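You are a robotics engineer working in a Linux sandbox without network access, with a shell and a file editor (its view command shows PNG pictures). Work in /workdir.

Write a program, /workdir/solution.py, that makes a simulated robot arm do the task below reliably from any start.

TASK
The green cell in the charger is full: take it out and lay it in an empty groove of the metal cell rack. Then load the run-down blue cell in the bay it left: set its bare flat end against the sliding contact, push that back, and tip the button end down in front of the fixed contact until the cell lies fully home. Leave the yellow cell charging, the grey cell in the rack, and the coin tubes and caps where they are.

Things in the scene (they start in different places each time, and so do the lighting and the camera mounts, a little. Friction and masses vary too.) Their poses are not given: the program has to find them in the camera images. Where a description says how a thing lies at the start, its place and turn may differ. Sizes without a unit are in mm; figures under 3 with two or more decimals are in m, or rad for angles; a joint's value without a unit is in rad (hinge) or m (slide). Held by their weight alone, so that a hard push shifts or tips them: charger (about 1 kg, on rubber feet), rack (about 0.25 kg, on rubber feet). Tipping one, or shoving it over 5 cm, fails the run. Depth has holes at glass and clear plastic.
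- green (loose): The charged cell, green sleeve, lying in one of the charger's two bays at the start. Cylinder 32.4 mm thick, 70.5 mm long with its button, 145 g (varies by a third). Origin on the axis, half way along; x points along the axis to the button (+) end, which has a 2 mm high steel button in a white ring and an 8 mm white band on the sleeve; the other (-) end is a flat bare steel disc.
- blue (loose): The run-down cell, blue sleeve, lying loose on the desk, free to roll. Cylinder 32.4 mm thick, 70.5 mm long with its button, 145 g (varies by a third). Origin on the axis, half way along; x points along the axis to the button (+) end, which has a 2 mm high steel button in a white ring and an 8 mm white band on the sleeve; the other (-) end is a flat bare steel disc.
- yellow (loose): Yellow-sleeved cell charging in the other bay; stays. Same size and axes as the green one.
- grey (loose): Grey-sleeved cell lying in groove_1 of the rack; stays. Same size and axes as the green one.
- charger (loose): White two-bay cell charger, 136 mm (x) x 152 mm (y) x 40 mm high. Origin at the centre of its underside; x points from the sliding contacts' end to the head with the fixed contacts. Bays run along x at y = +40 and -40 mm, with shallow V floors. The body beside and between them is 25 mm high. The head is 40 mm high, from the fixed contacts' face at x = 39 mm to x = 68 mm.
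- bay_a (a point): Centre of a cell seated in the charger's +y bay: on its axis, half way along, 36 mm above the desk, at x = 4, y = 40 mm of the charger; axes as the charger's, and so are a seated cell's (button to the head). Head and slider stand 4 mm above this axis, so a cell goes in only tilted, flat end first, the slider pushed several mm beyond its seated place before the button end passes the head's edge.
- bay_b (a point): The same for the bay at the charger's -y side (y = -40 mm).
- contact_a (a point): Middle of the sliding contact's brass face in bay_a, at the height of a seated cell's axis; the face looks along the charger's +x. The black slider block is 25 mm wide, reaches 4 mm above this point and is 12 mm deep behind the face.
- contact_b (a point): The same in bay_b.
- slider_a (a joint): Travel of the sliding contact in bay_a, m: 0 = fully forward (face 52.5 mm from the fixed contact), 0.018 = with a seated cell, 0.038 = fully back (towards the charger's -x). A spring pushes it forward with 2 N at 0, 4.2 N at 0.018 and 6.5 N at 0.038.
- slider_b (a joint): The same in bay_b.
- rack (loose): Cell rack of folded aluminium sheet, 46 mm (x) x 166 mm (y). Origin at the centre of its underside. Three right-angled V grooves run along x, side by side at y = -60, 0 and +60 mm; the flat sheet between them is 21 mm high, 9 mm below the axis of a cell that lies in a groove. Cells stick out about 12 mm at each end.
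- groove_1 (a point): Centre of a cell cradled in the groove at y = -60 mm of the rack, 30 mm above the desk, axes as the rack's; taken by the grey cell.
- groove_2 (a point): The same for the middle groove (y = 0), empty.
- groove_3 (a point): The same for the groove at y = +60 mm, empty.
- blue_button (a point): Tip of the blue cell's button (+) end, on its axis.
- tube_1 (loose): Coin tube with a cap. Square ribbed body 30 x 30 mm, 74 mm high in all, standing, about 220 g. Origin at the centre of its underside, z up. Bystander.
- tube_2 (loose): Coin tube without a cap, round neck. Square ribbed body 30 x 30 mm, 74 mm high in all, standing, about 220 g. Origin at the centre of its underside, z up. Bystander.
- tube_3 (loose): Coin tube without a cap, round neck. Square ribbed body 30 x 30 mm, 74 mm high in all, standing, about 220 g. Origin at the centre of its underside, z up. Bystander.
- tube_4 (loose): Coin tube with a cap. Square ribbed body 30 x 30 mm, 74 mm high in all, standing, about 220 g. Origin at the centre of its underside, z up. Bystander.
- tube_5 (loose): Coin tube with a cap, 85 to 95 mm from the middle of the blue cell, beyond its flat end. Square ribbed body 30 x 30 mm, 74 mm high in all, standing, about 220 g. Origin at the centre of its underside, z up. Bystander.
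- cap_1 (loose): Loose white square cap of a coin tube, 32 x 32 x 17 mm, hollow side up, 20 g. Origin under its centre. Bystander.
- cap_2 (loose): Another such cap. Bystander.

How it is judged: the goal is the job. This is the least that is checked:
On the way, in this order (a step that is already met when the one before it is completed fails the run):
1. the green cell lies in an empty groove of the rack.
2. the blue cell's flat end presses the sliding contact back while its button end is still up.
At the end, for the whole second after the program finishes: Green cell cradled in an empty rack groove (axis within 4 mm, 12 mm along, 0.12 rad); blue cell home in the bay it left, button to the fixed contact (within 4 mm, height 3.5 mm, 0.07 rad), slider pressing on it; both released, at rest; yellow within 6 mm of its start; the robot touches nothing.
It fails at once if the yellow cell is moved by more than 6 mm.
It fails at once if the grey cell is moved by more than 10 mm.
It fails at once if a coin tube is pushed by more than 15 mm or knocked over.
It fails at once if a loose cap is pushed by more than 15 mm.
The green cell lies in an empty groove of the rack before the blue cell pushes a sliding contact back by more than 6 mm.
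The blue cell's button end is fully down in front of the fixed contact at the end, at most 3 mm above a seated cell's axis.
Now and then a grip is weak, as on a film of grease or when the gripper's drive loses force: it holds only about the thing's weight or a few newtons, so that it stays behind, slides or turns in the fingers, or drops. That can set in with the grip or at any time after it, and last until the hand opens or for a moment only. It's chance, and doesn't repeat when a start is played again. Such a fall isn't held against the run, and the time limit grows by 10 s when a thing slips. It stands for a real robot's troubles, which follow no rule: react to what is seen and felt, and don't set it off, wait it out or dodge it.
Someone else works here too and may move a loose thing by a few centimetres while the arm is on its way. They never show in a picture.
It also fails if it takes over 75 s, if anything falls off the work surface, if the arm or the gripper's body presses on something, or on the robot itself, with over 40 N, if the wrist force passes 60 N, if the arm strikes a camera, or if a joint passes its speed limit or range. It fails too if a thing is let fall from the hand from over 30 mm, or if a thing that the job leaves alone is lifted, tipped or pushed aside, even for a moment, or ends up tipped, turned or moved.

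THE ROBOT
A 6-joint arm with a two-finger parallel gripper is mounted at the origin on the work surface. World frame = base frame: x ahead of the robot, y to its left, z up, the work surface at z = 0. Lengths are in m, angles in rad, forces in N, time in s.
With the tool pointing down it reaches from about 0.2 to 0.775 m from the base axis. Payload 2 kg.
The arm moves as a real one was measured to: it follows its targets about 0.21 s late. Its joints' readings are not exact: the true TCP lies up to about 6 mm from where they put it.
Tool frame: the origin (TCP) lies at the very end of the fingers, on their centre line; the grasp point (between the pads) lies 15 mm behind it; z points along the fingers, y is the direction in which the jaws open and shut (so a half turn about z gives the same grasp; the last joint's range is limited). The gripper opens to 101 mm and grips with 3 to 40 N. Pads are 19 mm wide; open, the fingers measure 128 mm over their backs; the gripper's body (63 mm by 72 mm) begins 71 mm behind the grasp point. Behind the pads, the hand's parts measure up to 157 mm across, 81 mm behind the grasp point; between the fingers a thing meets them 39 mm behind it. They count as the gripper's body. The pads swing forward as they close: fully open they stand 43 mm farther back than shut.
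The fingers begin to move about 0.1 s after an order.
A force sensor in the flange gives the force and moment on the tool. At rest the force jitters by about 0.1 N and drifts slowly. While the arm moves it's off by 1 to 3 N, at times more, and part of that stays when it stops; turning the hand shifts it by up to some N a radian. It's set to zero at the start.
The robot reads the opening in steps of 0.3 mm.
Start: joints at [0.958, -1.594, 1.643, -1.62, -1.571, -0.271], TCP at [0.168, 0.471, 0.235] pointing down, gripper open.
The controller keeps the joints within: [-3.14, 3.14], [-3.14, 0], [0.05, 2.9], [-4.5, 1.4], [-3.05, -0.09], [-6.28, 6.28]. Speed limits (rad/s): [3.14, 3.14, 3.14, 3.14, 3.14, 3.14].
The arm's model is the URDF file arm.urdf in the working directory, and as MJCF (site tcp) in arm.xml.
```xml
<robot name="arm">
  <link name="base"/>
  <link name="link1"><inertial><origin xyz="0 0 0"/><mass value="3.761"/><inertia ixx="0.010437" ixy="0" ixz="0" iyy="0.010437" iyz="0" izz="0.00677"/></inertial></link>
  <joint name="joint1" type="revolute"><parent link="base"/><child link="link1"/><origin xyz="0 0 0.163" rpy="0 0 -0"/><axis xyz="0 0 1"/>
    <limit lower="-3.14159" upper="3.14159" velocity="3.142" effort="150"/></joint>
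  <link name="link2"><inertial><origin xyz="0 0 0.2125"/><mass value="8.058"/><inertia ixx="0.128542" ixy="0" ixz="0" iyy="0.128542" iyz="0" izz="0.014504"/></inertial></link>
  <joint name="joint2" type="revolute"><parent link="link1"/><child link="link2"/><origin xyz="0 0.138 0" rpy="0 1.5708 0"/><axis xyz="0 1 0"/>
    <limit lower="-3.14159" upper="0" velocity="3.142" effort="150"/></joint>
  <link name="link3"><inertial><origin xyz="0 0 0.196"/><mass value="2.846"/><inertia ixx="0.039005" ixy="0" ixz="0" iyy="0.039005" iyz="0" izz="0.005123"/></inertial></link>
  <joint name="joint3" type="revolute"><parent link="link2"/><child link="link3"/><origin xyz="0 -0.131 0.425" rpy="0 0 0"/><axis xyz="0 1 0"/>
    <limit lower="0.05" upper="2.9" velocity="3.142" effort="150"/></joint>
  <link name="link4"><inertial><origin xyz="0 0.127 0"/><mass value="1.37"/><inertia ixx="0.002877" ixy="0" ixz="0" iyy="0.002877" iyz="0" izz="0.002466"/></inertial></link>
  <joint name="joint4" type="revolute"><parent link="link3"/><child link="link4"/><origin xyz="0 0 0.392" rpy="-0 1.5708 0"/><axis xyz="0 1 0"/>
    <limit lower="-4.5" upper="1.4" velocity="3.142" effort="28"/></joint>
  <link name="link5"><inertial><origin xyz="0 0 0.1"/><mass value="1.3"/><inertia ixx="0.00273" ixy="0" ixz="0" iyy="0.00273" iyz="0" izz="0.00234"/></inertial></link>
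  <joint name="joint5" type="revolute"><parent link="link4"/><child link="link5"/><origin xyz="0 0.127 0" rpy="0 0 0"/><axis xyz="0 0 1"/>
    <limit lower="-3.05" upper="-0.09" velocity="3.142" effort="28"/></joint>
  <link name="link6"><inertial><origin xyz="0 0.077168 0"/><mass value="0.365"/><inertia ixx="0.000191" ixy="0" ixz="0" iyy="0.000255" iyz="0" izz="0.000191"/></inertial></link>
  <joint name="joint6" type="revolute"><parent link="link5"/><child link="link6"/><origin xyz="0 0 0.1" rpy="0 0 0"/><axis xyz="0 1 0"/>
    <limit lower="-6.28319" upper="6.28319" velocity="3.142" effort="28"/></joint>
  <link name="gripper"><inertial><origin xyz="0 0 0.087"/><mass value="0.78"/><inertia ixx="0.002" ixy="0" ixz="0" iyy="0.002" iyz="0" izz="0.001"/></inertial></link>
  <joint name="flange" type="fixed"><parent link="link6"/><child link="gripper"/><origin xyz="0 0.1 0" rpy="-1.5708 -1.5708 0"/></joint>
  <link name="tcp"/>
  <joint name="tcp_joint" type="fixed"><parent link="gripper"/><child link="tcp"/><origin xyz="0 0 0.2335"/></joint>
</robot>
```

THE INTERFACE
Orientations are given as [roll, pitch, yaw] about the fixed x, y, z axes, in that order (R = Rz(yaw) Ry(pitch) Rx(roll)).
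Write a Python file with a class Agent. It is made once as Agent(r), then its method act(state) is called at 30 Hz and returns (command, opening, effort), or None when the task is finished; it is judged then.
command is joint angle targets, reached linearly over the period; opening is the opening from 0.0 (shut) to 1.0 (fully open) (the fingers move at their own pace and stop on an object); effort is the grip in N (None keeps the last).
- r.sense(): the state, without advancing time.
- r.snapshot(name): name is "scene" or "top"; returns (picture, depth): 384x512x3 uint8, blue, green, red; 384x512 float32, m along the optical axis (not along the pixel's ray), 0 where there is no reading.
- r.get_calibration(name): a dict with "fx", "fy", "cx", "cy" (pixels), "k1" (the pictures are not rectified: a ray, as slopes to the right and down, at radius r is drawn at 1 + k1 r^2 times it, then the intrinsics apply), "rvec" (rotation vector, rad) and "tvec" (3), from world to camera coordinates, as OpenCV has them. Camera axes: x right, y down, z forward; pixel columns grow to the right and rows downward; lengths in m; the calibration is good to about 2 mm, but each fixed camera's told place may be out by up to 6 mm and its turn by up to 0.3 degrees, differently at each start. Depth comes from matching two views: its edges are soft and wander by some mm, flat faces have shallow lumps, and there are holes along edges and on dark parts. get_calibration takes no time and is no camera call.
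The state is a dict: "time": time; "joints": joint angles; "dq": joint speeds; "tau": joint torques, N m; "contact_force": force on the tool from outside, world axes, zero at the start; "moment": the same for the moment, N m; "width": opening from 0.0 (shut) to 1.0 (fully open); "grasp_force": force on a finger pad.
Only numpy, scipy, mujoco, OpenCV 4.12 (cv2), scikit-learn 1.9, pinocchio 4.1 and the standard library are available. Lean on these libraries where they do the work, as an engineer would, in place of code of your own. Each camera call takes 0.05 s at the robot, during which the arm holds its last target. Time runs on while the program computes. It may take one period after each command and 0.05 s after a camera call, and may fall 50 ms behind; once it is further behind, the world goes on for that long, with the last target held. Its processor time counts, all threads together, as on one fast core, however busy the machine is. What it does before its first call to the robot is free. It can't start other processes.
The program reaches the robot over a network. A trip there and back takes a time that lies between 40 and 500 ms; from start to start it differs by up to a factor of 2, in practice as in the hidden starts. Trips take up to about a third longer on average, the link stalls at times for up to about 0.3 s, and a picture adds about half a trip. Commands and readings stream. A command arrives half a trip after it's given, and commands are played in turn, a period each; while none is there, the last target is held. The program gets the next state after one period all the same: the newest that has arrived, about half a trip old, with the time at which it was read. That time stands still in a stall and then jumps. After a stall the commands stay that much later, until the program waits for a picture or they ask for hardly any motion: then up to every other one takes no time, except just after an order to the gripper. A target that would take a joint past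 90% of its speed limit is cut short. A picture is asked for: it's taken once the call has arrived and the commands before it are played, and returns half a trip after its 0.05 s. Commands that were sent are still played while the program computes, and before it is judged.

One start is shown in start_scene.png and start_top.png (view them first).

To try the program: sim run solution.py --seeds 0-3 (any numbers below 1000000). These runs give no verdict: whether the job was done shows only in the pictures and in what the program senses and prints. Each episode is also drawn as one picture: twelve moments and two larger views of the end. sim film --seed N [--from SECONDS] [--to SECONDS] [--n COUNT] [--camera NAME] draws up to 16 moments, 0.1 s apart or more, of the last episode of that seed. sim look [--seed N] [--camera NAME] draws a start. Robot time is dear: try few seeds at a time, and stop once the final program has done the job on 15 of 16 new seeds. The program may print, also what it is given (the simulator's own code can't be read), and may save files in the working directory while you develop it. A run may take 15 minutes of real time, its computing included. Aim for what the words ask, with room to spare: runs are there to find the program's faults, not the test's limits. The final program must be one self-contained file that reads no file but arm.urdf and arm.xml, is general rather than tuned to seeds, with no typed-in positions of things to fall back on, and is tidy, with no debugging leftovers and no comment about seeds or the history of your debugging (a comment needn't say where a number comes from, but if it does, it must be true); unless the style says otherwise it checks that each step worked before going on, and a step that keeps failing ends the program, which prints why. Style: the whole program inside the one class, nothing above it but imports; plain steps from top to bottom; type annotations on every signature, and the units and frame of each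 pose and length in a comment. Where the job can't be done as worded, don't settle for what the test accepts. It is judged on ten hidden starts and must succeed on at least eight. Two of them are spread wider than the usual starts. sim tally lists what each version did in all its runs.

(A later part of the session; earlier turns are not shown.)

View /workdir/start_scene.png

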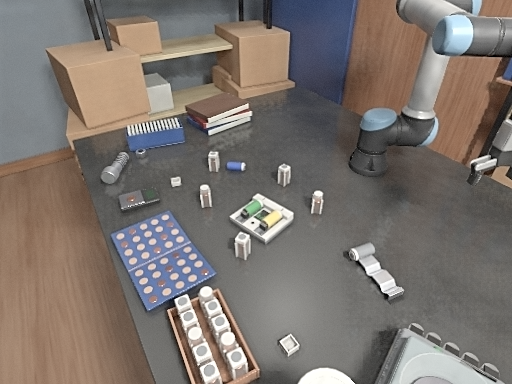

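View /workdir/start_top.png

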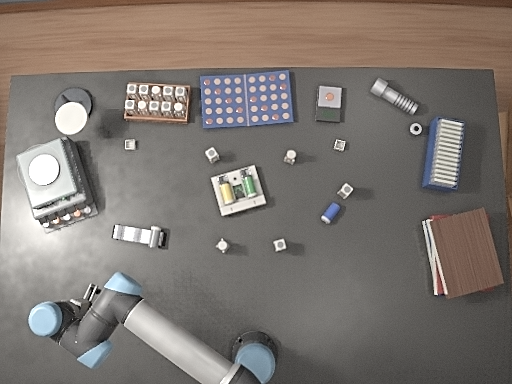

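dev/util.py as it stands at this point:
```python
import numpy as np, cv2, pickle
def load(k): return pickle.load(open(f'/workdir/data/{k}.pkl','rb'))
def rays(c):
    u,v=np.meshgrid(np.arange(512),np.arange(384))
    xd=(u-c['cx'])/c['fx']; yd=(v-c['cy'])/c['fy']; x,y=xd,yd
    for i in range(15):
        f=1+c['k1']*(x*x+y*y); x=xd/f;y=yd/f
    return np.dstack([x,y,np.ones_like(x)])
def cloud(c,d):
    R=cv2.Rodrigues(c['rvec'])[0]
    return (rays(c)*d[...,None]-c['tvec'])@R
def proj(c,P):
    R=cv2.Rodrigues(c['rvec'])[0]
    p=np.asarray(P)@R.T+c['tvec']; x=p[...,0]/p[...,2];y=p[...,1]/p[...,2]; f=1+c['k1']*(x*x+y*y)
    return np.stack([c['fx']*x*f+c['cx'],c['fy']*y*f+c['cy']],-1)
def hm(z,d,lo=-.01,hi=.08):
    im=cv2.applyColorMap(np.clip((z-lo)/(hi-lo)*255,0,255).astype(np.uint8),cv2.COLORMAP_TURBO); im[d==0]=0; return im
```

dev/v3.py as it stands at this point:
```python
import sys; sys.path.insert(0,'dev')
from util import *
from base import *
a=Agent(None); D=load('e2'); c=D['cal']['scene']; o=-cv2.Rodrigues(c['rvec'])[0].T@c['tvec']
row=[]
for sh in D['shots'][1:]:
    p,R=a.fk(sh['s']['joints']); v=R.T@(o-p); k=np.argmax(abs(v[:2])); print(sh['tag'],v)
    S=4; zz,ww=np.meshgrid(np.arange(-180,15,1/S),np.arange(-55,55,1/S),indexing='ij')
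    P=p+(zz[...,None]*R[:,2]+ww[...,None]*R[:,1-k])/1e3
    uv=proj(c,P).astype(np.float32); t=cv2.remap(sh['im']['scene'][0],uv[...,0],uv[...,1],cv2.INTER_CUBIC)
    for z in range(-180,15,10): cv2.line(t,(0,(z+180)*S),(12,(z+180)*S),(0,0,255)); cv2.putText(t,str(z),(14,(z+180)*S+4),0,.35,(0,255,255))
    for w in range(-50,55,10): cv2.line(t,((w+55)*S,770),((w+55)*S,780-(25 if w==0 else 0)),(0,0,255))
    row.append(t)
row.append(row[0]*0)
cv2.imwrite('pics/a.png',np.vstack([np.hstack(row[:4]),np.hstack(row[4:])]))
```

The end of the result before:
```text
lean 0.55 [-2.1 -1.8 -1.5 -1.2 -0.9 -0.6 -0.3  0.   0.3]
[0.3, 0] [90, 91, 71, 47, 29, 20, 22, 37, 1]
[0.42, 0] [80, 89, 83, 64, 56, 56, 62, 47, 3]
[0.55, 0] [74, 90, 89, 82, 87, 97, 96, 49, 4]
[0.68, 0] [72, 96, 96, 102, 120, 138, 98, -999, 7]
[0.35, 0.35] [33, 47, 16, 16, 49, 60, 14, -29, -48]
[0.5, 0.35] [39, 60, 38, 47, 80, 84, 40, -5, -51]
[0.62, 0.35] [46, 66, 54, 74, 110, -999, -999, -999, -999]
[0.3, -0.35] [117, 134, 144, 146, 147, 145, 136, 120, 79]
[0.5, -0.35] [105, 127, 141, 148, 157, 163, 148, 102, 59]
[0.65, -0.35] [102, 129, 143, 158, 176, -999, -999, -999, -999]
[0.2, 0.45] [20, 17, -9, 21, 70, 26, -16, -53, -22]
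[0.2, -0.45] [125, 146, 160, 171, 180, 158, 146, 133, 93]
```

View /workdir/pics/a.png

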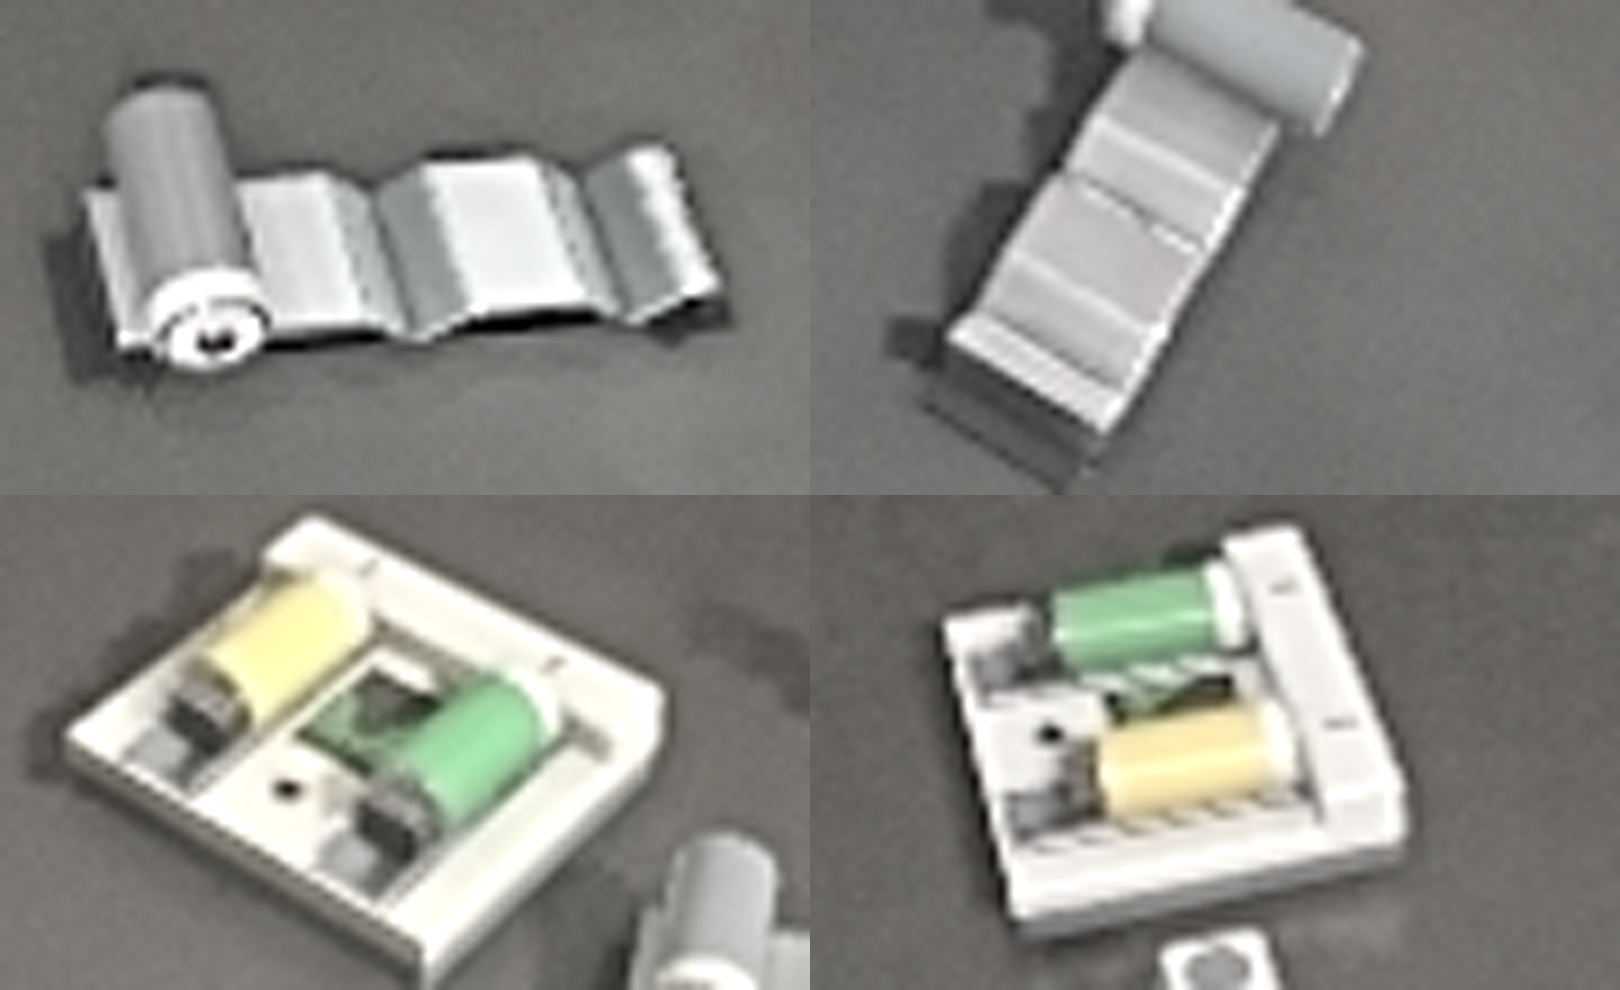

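```bash
cd /workdir; cat > dev/vision.py <<'E'
    # ------------------------------------------------------------------ geometry

    @staticmethod
    def pose(xyz: ArrayLike = (0, 0, 0), yaw: float = 0.0, pitch: float = 0.0) -> np.ndarray:
        """4x4 pose at xyz (m), turned by Rz(yaw) Ry(pitch) (rad), in the caller's frame."""
        out = np.eye(4)
        out[:3, :3] = Rotation.from_euler("yz", [pitch, yaw]).as_matrix()
        out[:3, 3] = xyz
        return out

    @staticmethod
    def nudges(steps: np.ndarray) -> np.ndarray:
        """Poses (n, 4, 4) from rows of a shift (m) and a rotation vector (rad)."""
        out = np.tile(np.eye(4), (len(steps), 1, 1))
        out[:, :3, :3] = Rotation.from_rotvec(steps[:, 3:]).as_matrix()
        out[:, :3, 3] = steps[:, :3]
        return out

    def grid(self, spans: ArrayLike, step: float = 0.004, turn: float = 0.08) -> np.ndarray:
        """Poses covering +-spans (x, y, z in m; about x, y, z in rad) at step (m), turn (rad)."""
        axes = [np.arange(-round(s / d), round(s / d) + 1) * d
                for s, d in zip(spans, [step] * 3 + [turn] * 3)]
        return self.nudges(np.stack(np.meshgrid(*axes), -1).reshape(-1, 6))

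    @staticmethod
    def carry(pose: np.ndarray, points: np.ndarray) -> np.ndarray:
        """Points (n, 3; m) of a pose's frame, or of each of many poses, in the parent frame."""
        return points @ np.swapaxes(pose[..., :3, :3], -1, -2) + pose[..., None, :3, 3]

    @staticmethod
    def heading(pose: np.ndarray) -> float:
        """Direction of a pose's x axis seen from above (rad, world)."""
        return float(np.arctan2(pose[1, 0], pose[0, 0]))

    @staticmethod
    def box(xs: ArrayLike, ys: ArrayLike, zs: ArrayLike) -> np.ndarray:
        """Corners (m) of a box or a rectangle given by its limits in mm."""
        return np.array(list(product(xs, ys, zs)), float) / 1000

    def barrel(self, centre: ArrayLike = (0, 0, 0)) -> np.ndarray:
        """Rim points (m) of a cell that lies along x at centre (m)."""
        return np.array([(x, self.RADIUS * np.cos(a), self.RADIUS * np.sin(a))
                         for x in (-self.HALF, self.HALF - 0.002)
                         for a in np.arange(12) * np.pi / 6]) + centre

    # A shape is (tint, convex parts that stand out in that tint, convex parts that hide them),
    # each part being corner points in m in the thing's own frame.

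    def charger_shape(self) -> tuple:
        """The charger's white top faces, and the cells that can hide their edges."""
        faces = [self.box((-68, 39), (-76, 76), (25,)), self.box((39, 68), (-76, 76), (40,))]
        return "light", faces, [self.barrel(bay) for bay in self.BAYS]

    def rack_shape(self) -> tuple:
        """The rack's facets, and the grey cell on them."""
        folds = [(-83, 21)] + [(y + dy, z) for y in (-60, 0, 60)
                               for dy, z in ((-14, 21), (0, 7), (14, 21))] + [(83, 21)]
        facets = [np.vstack([self.box((-23, 23), a[:1], a[1:]), self.box((-23, 23), b[:1], b[1:])])
                  for a, b in zip(folds, folds[1:])]
        return "light", facets + [self.barrel(self.GROOVES[0])], []

    def hand_shape(self) -> tuple:
        """The shut gripper's light housing and link plates (tool frame, from close-up pictures)."""
        housing = np.vstack([self.box((-18.5, 18.5), (-32, 32), (-185, -137)),
                             self.box((-14, 14), (-36.5, 36.5), (-185, -137))])
        plates = [np.vstack([self.box((6 * x, 11 * x), (11 * y, 27 * y), (-96,)),
                             self.box((6 * x, 11 * x), (12.5 * y, 28.5 * y), (-51,)),
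                             self.box((6 * x, 11 * x), (17 * y, 24 * y), (-46,))])
                  for x, y in product((-1, 1), (-1, 1))]
        return "light", [housing] + plates, []

    # ------------------------------------------------------------------ pictures

    def make_view(self, name: str, picture: np.ndarray, depth: np.ndarray) -> dict:
        """One camera's tint images, depth (m) and camera-from-world pose."""
        blue, green, red = cv2.split(picture.astype(np.float32))
        nearest = cv2.erode(np.where(depth > 0, depth, np.float32(9)), np.ones((3, 3), np.uint8))
        return dict(self.cameras[name], depth=depth, nearest=nearest,
                    light=0.11 * blue + 0.59 * green + 0.3 * red,
                    green=2 * (green - np.maximum(red, blue)),
                    blue=2 * (blue - np.maximum(red, green)))

    def load_camera(self, name: str) -> dict:
        """A camera's calibration, its camera-from-world pose (m) and the ray of each pixel."""
        camera = dict(self.robot.get_calibration(name), name=name)
        camera["pose"] = self.nudges(np.r_[camera["tvec"], camera["rvec"]][None])[0]
        matrix = np.array([[camera["fx"], 0, camera["cx"]], [0, camera["fy"], camera["cy"]], [0, 0, 1]])
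        pixels = np.dstack(np.meshgrid(np.arange(512.0), np.arange(384.0))).reshape(-1, 1, 2)
        slopes = cv2.undistortPoints(pixels, matrix, np.array([camera["k1"], 0, 0, 0]))
        camera["rays"] = np.dstack([slopes.reshape(384, 512, 2), np.ones((384, 512))])
        return camera

    def project(self, view: dict, pose: np.ndarray, points: np.ndarray) -> np.ndarray:
        """Pixels (column, row) of points (m) given in the frame of one or many world poses."""
        seen = self.carry((view["pose"] @ pose).astype(np.float32), points.astype(np.float32))
        x, y = seen[..., 0] / seen[..., 2], seen[..., 1] / seen[..., 2]
        bend = 1 + view["k1"] * (x * x + y * y)
        return np.stack([view["fx"] * x * bend + view["cx"], view["fy"] * y * bend + view["cy"]], -1)

    def cloud(self, view: dict, mask: np.ndarray | bool = True) -> np.ndarray:
        """World points (m) of the masked pixels that have a depth reading."""
        mask = mask & (view["depth"] > 0)
        return self.carry(np.linalg.inv(view["pose"]), view["rays"][mask] * view["depth"][mask, None])

    @staticmethod
    def sample(image: np.ndarray, pixels: np.ndarray, mode: int = cv2.INTER_LINEAR) -> np.ndarray:
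        """An image's values at pixels (m, n, 2)."""
        return cv2.remap(image, pixels.astype(np.float32), None, mode, borderMode=cv2.BORDER_REPLICATE)

    def outline(self, view: dict, shape: tuple, pose: np.ndarray) -> tuple[np.ndarray, np.ndarray]:
        """Visible points on a shape's outline (m, own frame) and their inward normals (picture)."""
        tint, parts, covers = shape
        loops = [part[cv2.convexHull(self.project(view, pose, part), returnPoints=False)[:, 0]]
                 for part in parts + covers]
        if tint != "light":  # A cell: only the half of its sleeve that faces the camera has the tint.
            eye = np.linalg.inv(view["pose"] @ pose)[:3, 3]
            arc = np.arctan2(eye[2], eye[1]) + np.linspace(-np.pi / 2, np.pi / 2, 7)
            loops = [np.array([(x, self.RADIUS * np.cos(a), self.RADIUS * np.sin(a))
                               for x, turn in ((-self.HALF, arc), (self.HALF - 0.010, arc[::-1]))
                               for a in turn])] + loops[len(parts):]
        polygons = [self.project(view, pose, loop) for loop in loops]
        points, normals = [], []
        for index, (loop, polygon) in enumerate(zip(loops[:len(parts)], polygons)):
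            sides = np.roll(polygon, -1, 0) - polygon
            lengths = np.linalg.norm(sides, axis=1) + 1e-6
            ends = np.cumsum(lengths)
            along = np.arange(0.75, ends[-1], 1.5)
            side = np.searchsorted(ends, along)
            back = ((ends[side] - along) / lengths[side])[:, None]
            spots = back * loop[side] + (1 - back) * np.roll(loop, -1, 0)[side]
            inward = (sides / lengths[:, None])[side, ::-1] * [-1, 1]
            inward *= np.sign(cv2.contourArea(polygon, oriented=True))
            outside = self.project(view, pose, spots) - inward
            for other in polygons[:index] + polygons[index + 1:]:
                free = np.array([cv2.pointPolygonTest(other, tuple(p), False) < 0 for p in outside], bool)
                spots, inward, outside = spots[free], inward[free], outside[free]
            points.append(spots)
            normals.append(inward)
        points, normals = np.vstack(points), np.vstack(normals)
        if not len(points):
            return points, normals
        nearest = self.sample(view["nearest"], self.project(view, pose, points)[None], cv2.INTER_NEAREST)
        clear = nearest[0] > self.carry(view["pose"] @ pose, points)[:, 2] - 0.07
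        return points[clear], normals[clear]
E
cat > dev/vision2.py <<'E'

    def search(self, views: list[dict], shape: tuple, pose: np.ndarray, tries: np.ndarray) -> tuple[np.ndarray, float]:
        """The world pose among tries (all turned much like pose) whose outline best meets the
        pictures' edges, and its score (at most 1)."""
        score, count = np.zeros(len(tries)), 0
        for view in views:
            points, normals = self.outline(view, shape, pose)
            if len(points) < 8:
                continue
            stride = 1 + len(points) // 70
            points, normals = points[::stride], normals[::stride].astype(np.float32)
            if ("slopes", shape[0]) not in view:
                smooth = cv2.GaussianBlur(view[shape[0]], (0, 0), 0.7)
                view["slopes", shape[0]] = cv2.merge(np.gradient(smooth)[::-1])
            slopes = self.sample(view["slopes", shape[0]], self.project(view, tries, points))
            score += np.tanh((slopes[..., 0] * normals[:, 0] + slopes[..., 1] * normals[:, 1]) / 25).sum(1)
            count += len(points)
        best = int(np.argmax(score))
        return tries[best], float(score[best]) / max(count, 25)

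    def edges(self, view: dict, shape: tuple, pose: np.ndarray, reach: float) -> tuple:
        """Outline points (m, own frame), their normals, the edges found within reach (pixels) of
        them (pixels), and a weight for each (0: no edge)."""
        points, normals = self.outline(view, shape, pose)
        if not len(points):
            return points, normals, normals, np.zeros(0)
        pixels = self.project(view, pose, points)
        offsets = np.arange(-reach - 0.5, reach + 0.51, 0.125)
        lines = self.sample(view[shape[0]], pixels[:, None] + offsets[:, None] * normals[:, None], cv2.INTER_CUBIC)
        rise = lines[:, 8:] - lines[:, :-8]
        peak = rise.argmax(1)
        inside = (peak > 0) & (peak < rise.shape[1] - 1)
        return (points, normals, pixels + offsets[peak + 4, None] * normals,
                np.clip((rise.max(1) - 10) / 30, 0, 1) * inside)

    def fit(self, views: list[dict], things: list[tuple], frame: np.ndarray, spread: ArrayLike) -> tuple[np.ndarray, float]:
        """Move a world pose, frame, until the things fixed to it, (shape, pose in frame) each,
        meet the pictures' edges. spread is how far it may be out along and about its own axes
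        (m, rad). Returns the pose and the share of the outline that found its edge."""
        spread, step = np.array(spread), np.zeros(6)
        for reach in (2.5, 2.0, 1.5, 1.5):
            probes = frame @ self.nudges(step + np.vstack([np.zeros(6), 1e-3 * np.eye(6)]))
            rows, gaps, weights = [], [], []
            for view, (shape, pose) in product(views, things):
                points, normals, found, weight = self.edges(view, shape, probes[0] @ pose, reach)
                gap = ((found - self.project(view, probes @ pose, points)) * normals).sum(-1)
                rows.append((gap[0] - gap[1:]).T / 1e-3 * spread)
                gaps.append(gap[0] + rows[-1] @ (step / np.maximum(spread, 1e-9)))
                weights.append(weight)
            rows, gaps, weights = np.vstack(rows), np.concatenate(gaps), np.concatenate(weights)
            misses = np.zeros(len(gaps))
            for _ in range(5):
                weighted = rows.T * weights / (1 + (misses / 0.6) ** 2)
                solution = np.linalg.solve(weighted @ rows + np.eye(6), weighted @ gaps)
                misses = gaps - rows @ solution
            step = solution * spread
        met = np.sum((weights > 0.2) & (np.abs(misses) < 1))
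        return frame @ self.nudges(step[None])[0], float(met) / max(len(gaps), 25)

    # ------------------------------------------------------------------ finding things

    def height_map(self, views: list[dict]) -> tuple[np.ndarray, np.ndarray]:
        """Heights (m) of what stands within reach, and their weights, on a grid of MAP_STEP whose
        first index is x and second is y (world), from MAP_CORNER."""
        total, weight = np.zeros((2, *self.MAP_SIZE), np.float32)
        for view in views:
            points = self.cloud(view)
            points = points[(points[:, 2] < 0.09) & (np.hypot(*points[:, :2].T) < 0.88)]
            index = np.rint((points[:, :2] - self.MAP_CORNER) / self.MAP_STEP).astype(int)
            on_map = ((index >= 0) & (index < self.MAP_SIZE)).all(1)
            trust = 1.0 if view["name"] == "top" else 2.0
            np.add.at(total, tuple(index[on_map].T), trust * points[on_map, 2])
            np.add.at(weight, tuple(index[on_map].T), trust)
        total, weight = (cv2.GaussianBlur(layer, (0, 0), 0.7) for layer in (total, weight))
        return total / np.maximum(weight, 1e-3), weight

    def spot(self, heights: np.ndarray, solids: list[np.ndarray]) -> np.ndarray:
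        """Rough world pose of the thing made of solids (m, own frame) in a height map."""
        best, margin = (-np.inf, np.eye(4)), 30
        for yaw in np.arange(48) * np.pi / 24:
            template = np.zeros((2 * margin + 1,) * 2, np.float32)
            for solid in sorted(solids, key=lambda part: part[:, 2].max()):
                cells = self.carry(self.pose(yaw=yaw), solid)[:, 1::-1] / self.MAP_STEP + margin
                cv2.fillConvexPoly(template, cv2.convexHull(np.rint(cells).astype(np.int32)),
                                   float(solid[:, 2].max()) - 0.005)
            rim = cv2.dilate((template > 0).astype(np.float32), np.ones((7, 7), np.uint8))
            match = 2 * cv2.filter2D(heights, -1, template) - cv2.filter2D(heights ** 2, -1, rim)
            _, value, _, (column, row) = cv2.minMaxLoc(match - np.sum(template ** 2))
            if value > best[0]:
                best = value, self.pose([*(self.MAP_CORNER + self.MAP_STEP * np.array([row, column])), 0], yaw)
        return best[1]

    def track(self, views: list[dict], shape: tuple, pose: np.ndarray, span: float) -> tuple[np.ndarray, float]:
        """World pose of a thing standing on the desk within span (m) of pose, and its support."""
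        pose, _ = self.search(views, shape, pose, pose @ self.grid([span, span, 0, 0, 0, 0.3], 0.005, 0.075))
        return self.fit(views, [(shape, np.eye(4))], pose, [0.01, 0.01, 0, 0, 0, 0.1])

    def find_cell(self, views: list[dict], tint: str) -> tuple[np.ndarray, float]:
        """World pose of the loose cell of a tint (x to its button, y level), and its support."""
        shape, top = (tint, [self.barrel()], []), views[0]
        mask = top[tint] > 60
        mask[::2], mask[:, ::2] = False, False
        spots = self.cloud(top, mask) - [0, 0, 0.012]
        spots = spots[(spots[:, 2] < 0.07) & (np.hypot(*spots[:, :2].T) < 0.82)]
        if not len(spots):
            return np.eye(4), 0.0
        found = []
        for yaw in np.arange(16) * np.pi / 16:
            tries = np.tile(self.pose(yaw=yaw), (len(spots), 1, 1))
            tries[:, :3, 3] = spots + 0.005 * tries[0, :3, 0]
            found.append(self.search([top], shape, self.pose([*np.median(spots[:, :2], 0), 0.3], yaw), tries))
        cell = max(found, key=lambda result: result[1])[0]
        cell, _ = self.search(views, shape, cell, cell @ self.grid([0.006, 0.006, 0.021, 0, 0.7, 0.1], 0.003, 0.1))
        cell, _ = self.fit(views, [(shape, np.eye(4))], cell, [0.01, 0.01, 0.01, 0, 0.2, 0.2])
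        # The white band lies beyond one end of the sleeve.
        flipped = cell @ self.pose([-0.010, 0, 0], np.pi)
        band = self.box((28, 31), (-6, 0, 6), (15,))
        if np.diff(self.sample(top["light"], self.project(top, np.stack([cell, flipped]), band)).mean(1))[0] > 0:
            cell = flipped
        if cell[2, 3] < self.RADIUS + 0.008 and abs(cell[2, 0]) < 0.25:
            level = self.pose([*cell[:2, 3], self.RADIUS], self.heading(cell))
            return self.fit(views, [(shape, np.eye(4))], level, [0.01, 0.01, 0, 0, 0, 0.2])
        cell = self.pose(cell[:3, 3], self.heading(cell), -np.arcsin(cell[2, 0]))
        return self.fit(views, [(shape, np.eye(4))], cell, [0.01, 0.01, 0.01, 0, 0.2, 0.2])
E
cat > dev/head.py <<'E'
from itertools import product
import cv2, numpy as np
from numpy.typing import ArrayLike
from scipy.spatial.transform import Rotation
class V:
    RADIUS, HALF = 0.0162, 0.03525
    BAYS=np.array([[.004,.04,.036],[.004,-.04,.036]])
    GROOVES=np.array([[0,y,.03] for y in(-.06,0,.06)])
    MAP_STEP=.004; MAP_CORNER=np.array([-.1,-.8]); MAP_SIZE=(250,400)
E
cat > dev/t1.py <<'E'
import sys,time; sys.path.insert(0,'dev')
from util import load
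exec(open('dev/head.py').read()+open('dev/vision.py').read()+open('dev/vision2.py').read())
cv2.setNumThreads(1); np.set_printoptions(precision=1,suppress=True,linewidth=200)
class R:
    def __init__(s,D): s.D=D
    def get_calibration(s,n): return s.D['cal'][n]
def mk(D):
    a=V(); a.robot=R(D); a.cameras={n:a.load_camera(n) for n in('top','scene')}; return a
def draw(a,v,im,shape,pose,w=30,S=5):
    c=a.project(v,pose,np.array([[0,0,.02 if pose[2,2]>-.5 else -.08]]))[0].astype(int)-w; c=np.clip(c,0,[512-2*w,384-2*w])
    t=cv2.resize(im[c[1]:c[1]+2*w,c[0]:c[0]+2*w],None,fx=S,fy=S,interpolation=cv2.INTER_CUBIC)
    P,n=a.outline(v,shape,pose)
    for p in a.project(v,pose,P): cv2.circle(t,tuple(((p-c+.5)*S).astype(int)),1,(0,0,255),-1)
    return t
def xy(T): return np.r_[T[:3,3]*1e3,np.degrees(np.arctan2(T[1,0],T[0,0])),np.degrees(np.arcsin(T[2,0]))]
if __name__=='__main__':
  rows=[]
  for k in [0,1]+list(range(3,15)):
    D=load(f's{k}'); a=mk(D); t=[time.process_time()]
    vs=[a.make_view(n,*D['im'][n][0]) for n in('top','scene')]
    H,W=a.height_map(vs); t.append(time.process_time())
    cs,rs=a.charger_shape(),a.rack_shape()
    C0=a.spot(H,cs[1]+cs[2]); R0=a.spot(H,rs[1]); t.append(time.process_time())
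    C,sc=a.track(vs[:1],cs,C0,.015); Rk,sr=a.track(vs[:1],rs,R0,.015); t.append(time.process_time())
    C2,sc2=a.track(vs[1:],cs,C,.025);R2,sr2=a.track(vs[1:],rs,Rk,.025)
    cam=vs[1]['pose']@a.pose((C2-C)[:3,3])
    vs[1]['pose']=cam
    B,sb=a.find_cell(vs,'blue')
    F=np.linalg.inv(cam); th=[(cs,C),(rs,Rk),(('blue',[a.barrel()],[]),a.fit(vs[:1],[(('blue',[a.barrel()],[]),np.eye(4))],B,[.01,.01,0,0,0,.2])[0])]
    F2,s=a.fit(vs[1:],[(sh,np.linalg.inv(F)@p) for sh,p in th],F,[.006]*3+[.004]*3)
    vs[1]['pose']=cam@F2@cam
    t.append(time.process_time())
    B,sb=a.find_cell(vs,'blue'); G,sg=a.find_cell(vs,'green'); t.append(time.process_time())
    print(k,'C',xy(C)[[0,1,3]],f'{sc:.2f} {sc2:.2f}','d',(xy(C2)-xy(C))[[0,1,3]],'R',f'{sr:.2f} {sr2:.2f}',(xy(R2)-xy(Rk))[[0,1,3]],(xy(R0)-xy(Rk))[[0,1,3]],'G',xy(np.linalg.inv(C)@G),f'{sg:.2f} B {sb:.2f}',xy(B)[2])
    rows.append(np.hstack([draw(a,v,D['im'][v['name']][0][0],sh,p,w,S) for sh,p,w,S in[(cs,C,36,4),(rs,Rk,36,4),(th[2][0],B,16,9)] for v in vs]))
  print(np.diff(t)*1e3)
  cv2.imwrite('pics/a.png',np.vstack(rows[:7])); cv2.imwrite('pics/b.png',np.vstack(rows[7:]))
E
OMP_NUM_THREADS=1 python dev/t1.py
```

```text
0 C [590.2 -59.6 156.7] 0.81 0.66 d [-5.3  5.2  0.8] R 0.94 0.98 [-15.7  -5.4   0.7] [-8.4 -2.1  4.8] G [ 3.8 39.9 38.6  0.5  7.6] 0.74 B 0.79 16.2
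1 C [ 620.1  -16.1 -159.6] 0.99 0.63 d [17.7 -6.8 -0.3] R 0.90 0.95 [13.2 -7.5  0.9] [  3.  -15.2  -6.3] G [ 7.1 39.4 36.7 -4.  12.6] 0.64 B 0.75 16.2
3 C [ 462.3   67.5 -176.4] 0.99 0.74 d [ 1.7 14.   0.1] R 1.00 0.84 [ 3.3  8.3 -2. ] [ 1.5 -0.9 -2.8] G [ -0.7 -39.5  39.6   2.9  -3.6] 0.75 B 0.71 16.2
4 C [593.4  -2.8 160.5] 0.97 0.72 d [ 1.8  2.5 -0. ] R 0.96 0.91 [ -3.8 -13.5   0.1] [ 1.1 -9.6 -3.2] G [ 3.  40.3 42.7 -0.   2.3] 0.67 B 0.79 26.16582389650706
5 C [567.7  11.2 169.8] 0.98 0.74 d [ 2.8 -8.6  0.3] R 0.86 0.87 [ 0.2 -3.4 -0.2] [-2.1 -3.3 -3.4] G [ 2.9 40.5 37.8  0.1  1. ] 0.83 B 0.87 16.2
6 C [592.3  26.3 174.1] 0.93 0.87 d [6.6 2.1 0.4] R 0.99 0.92 [ 5.5  2.  -0.1] [4.6 2.2 1.4] G [  2.8 -40.   36.7   1.4  -4. ] 0.72 B 0.68 16.2
7 C [555.4 -39.  167.2] 0.90 0.66 d [-6.3 14.5 -0.2] R 0.95 0.86 [-9.3  4.3 -0.7] [-9.6  3.4  1.1] G [  3.1 -41.6  36.6  -1.5   1.6] 0.82 B 0.80 16.2
8 C [ 476.2  120.  -167. ] 1.00 0.83 d [ 5.6  7.6 -0.2] R 0.98 0.92 [ 6.4  4.  -0.4] [-2.9 -3.3  0.3] G [  0.8 -41.   37.   -1.6  -2.5] 0.75 B 0.56 16.2
9 C [ 617.9   11.6 -167.7] 1.00 0.70 d [-8.   9.   2.3] R 0.88 0.87 [-10.4   1.3   0.5] [-12.5  -0.2   4.9] G [  2.5 -40.9  36.9  -1.6  -1.7] 0.78 B 0.85 16.2
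10 C [598.3 101.9 163.7] 0.99 0.85 d [ 2.2  2.7 -0.2] R 0.88 0.86 [0.7 2.6 1. ] [3.9 3.2 2.9] G [  2.  -40.9  37.4  -0.1  -1.8] 0.67 B 0.80 16.2
11 C [570.8  -3.8 158.4] 0.99 0.68 d [12.2  9.4 -0.1] R 0.97 0.82 [ 6.9 -0.7 -0.2] [ 5.5 -3.7 -1.4] G [ 7.3 39.8 46.9 -3.5  9.3] 0.72 B 0.68 22.388338866067137
12 C [589.8  60.  165.1] 1.00 0.65 d [ 4.2  5.7 -0.2] R 0.94 0.97 [ 1.2 -2.2  0.3] [ 4.9 -4.9  3.6] G [  3.  -42.6  40.1  -1.8   2. ] 0.77 B 0.78 16.2
13 C [556.1 -68.  168.9] 1.00 0.69 d [-12.    6.8  -0.2] R 0.98 0.96 [-16.2  -1.2   0. ] [-8.1 -2.7 -0.1] G [ 0.9 40.3 43.8  1.7 -4.4] 0.68 B 0.70 30.124524075208807
14 C [ 501.6  116.3 -163.5] 1.00 0.74 d [5.2 3.5 0.5] R 0.96 0.82 [7.9 8.9 0.3] [-1.5 -5.5 -4.6] G [  1.5 -39.7  38.4   2.   -2. ] 0.71 B 0.76 16.2
[  74.8 5570.5   65.2  243.1  220.1]
```

View /workdir/pics/a.png

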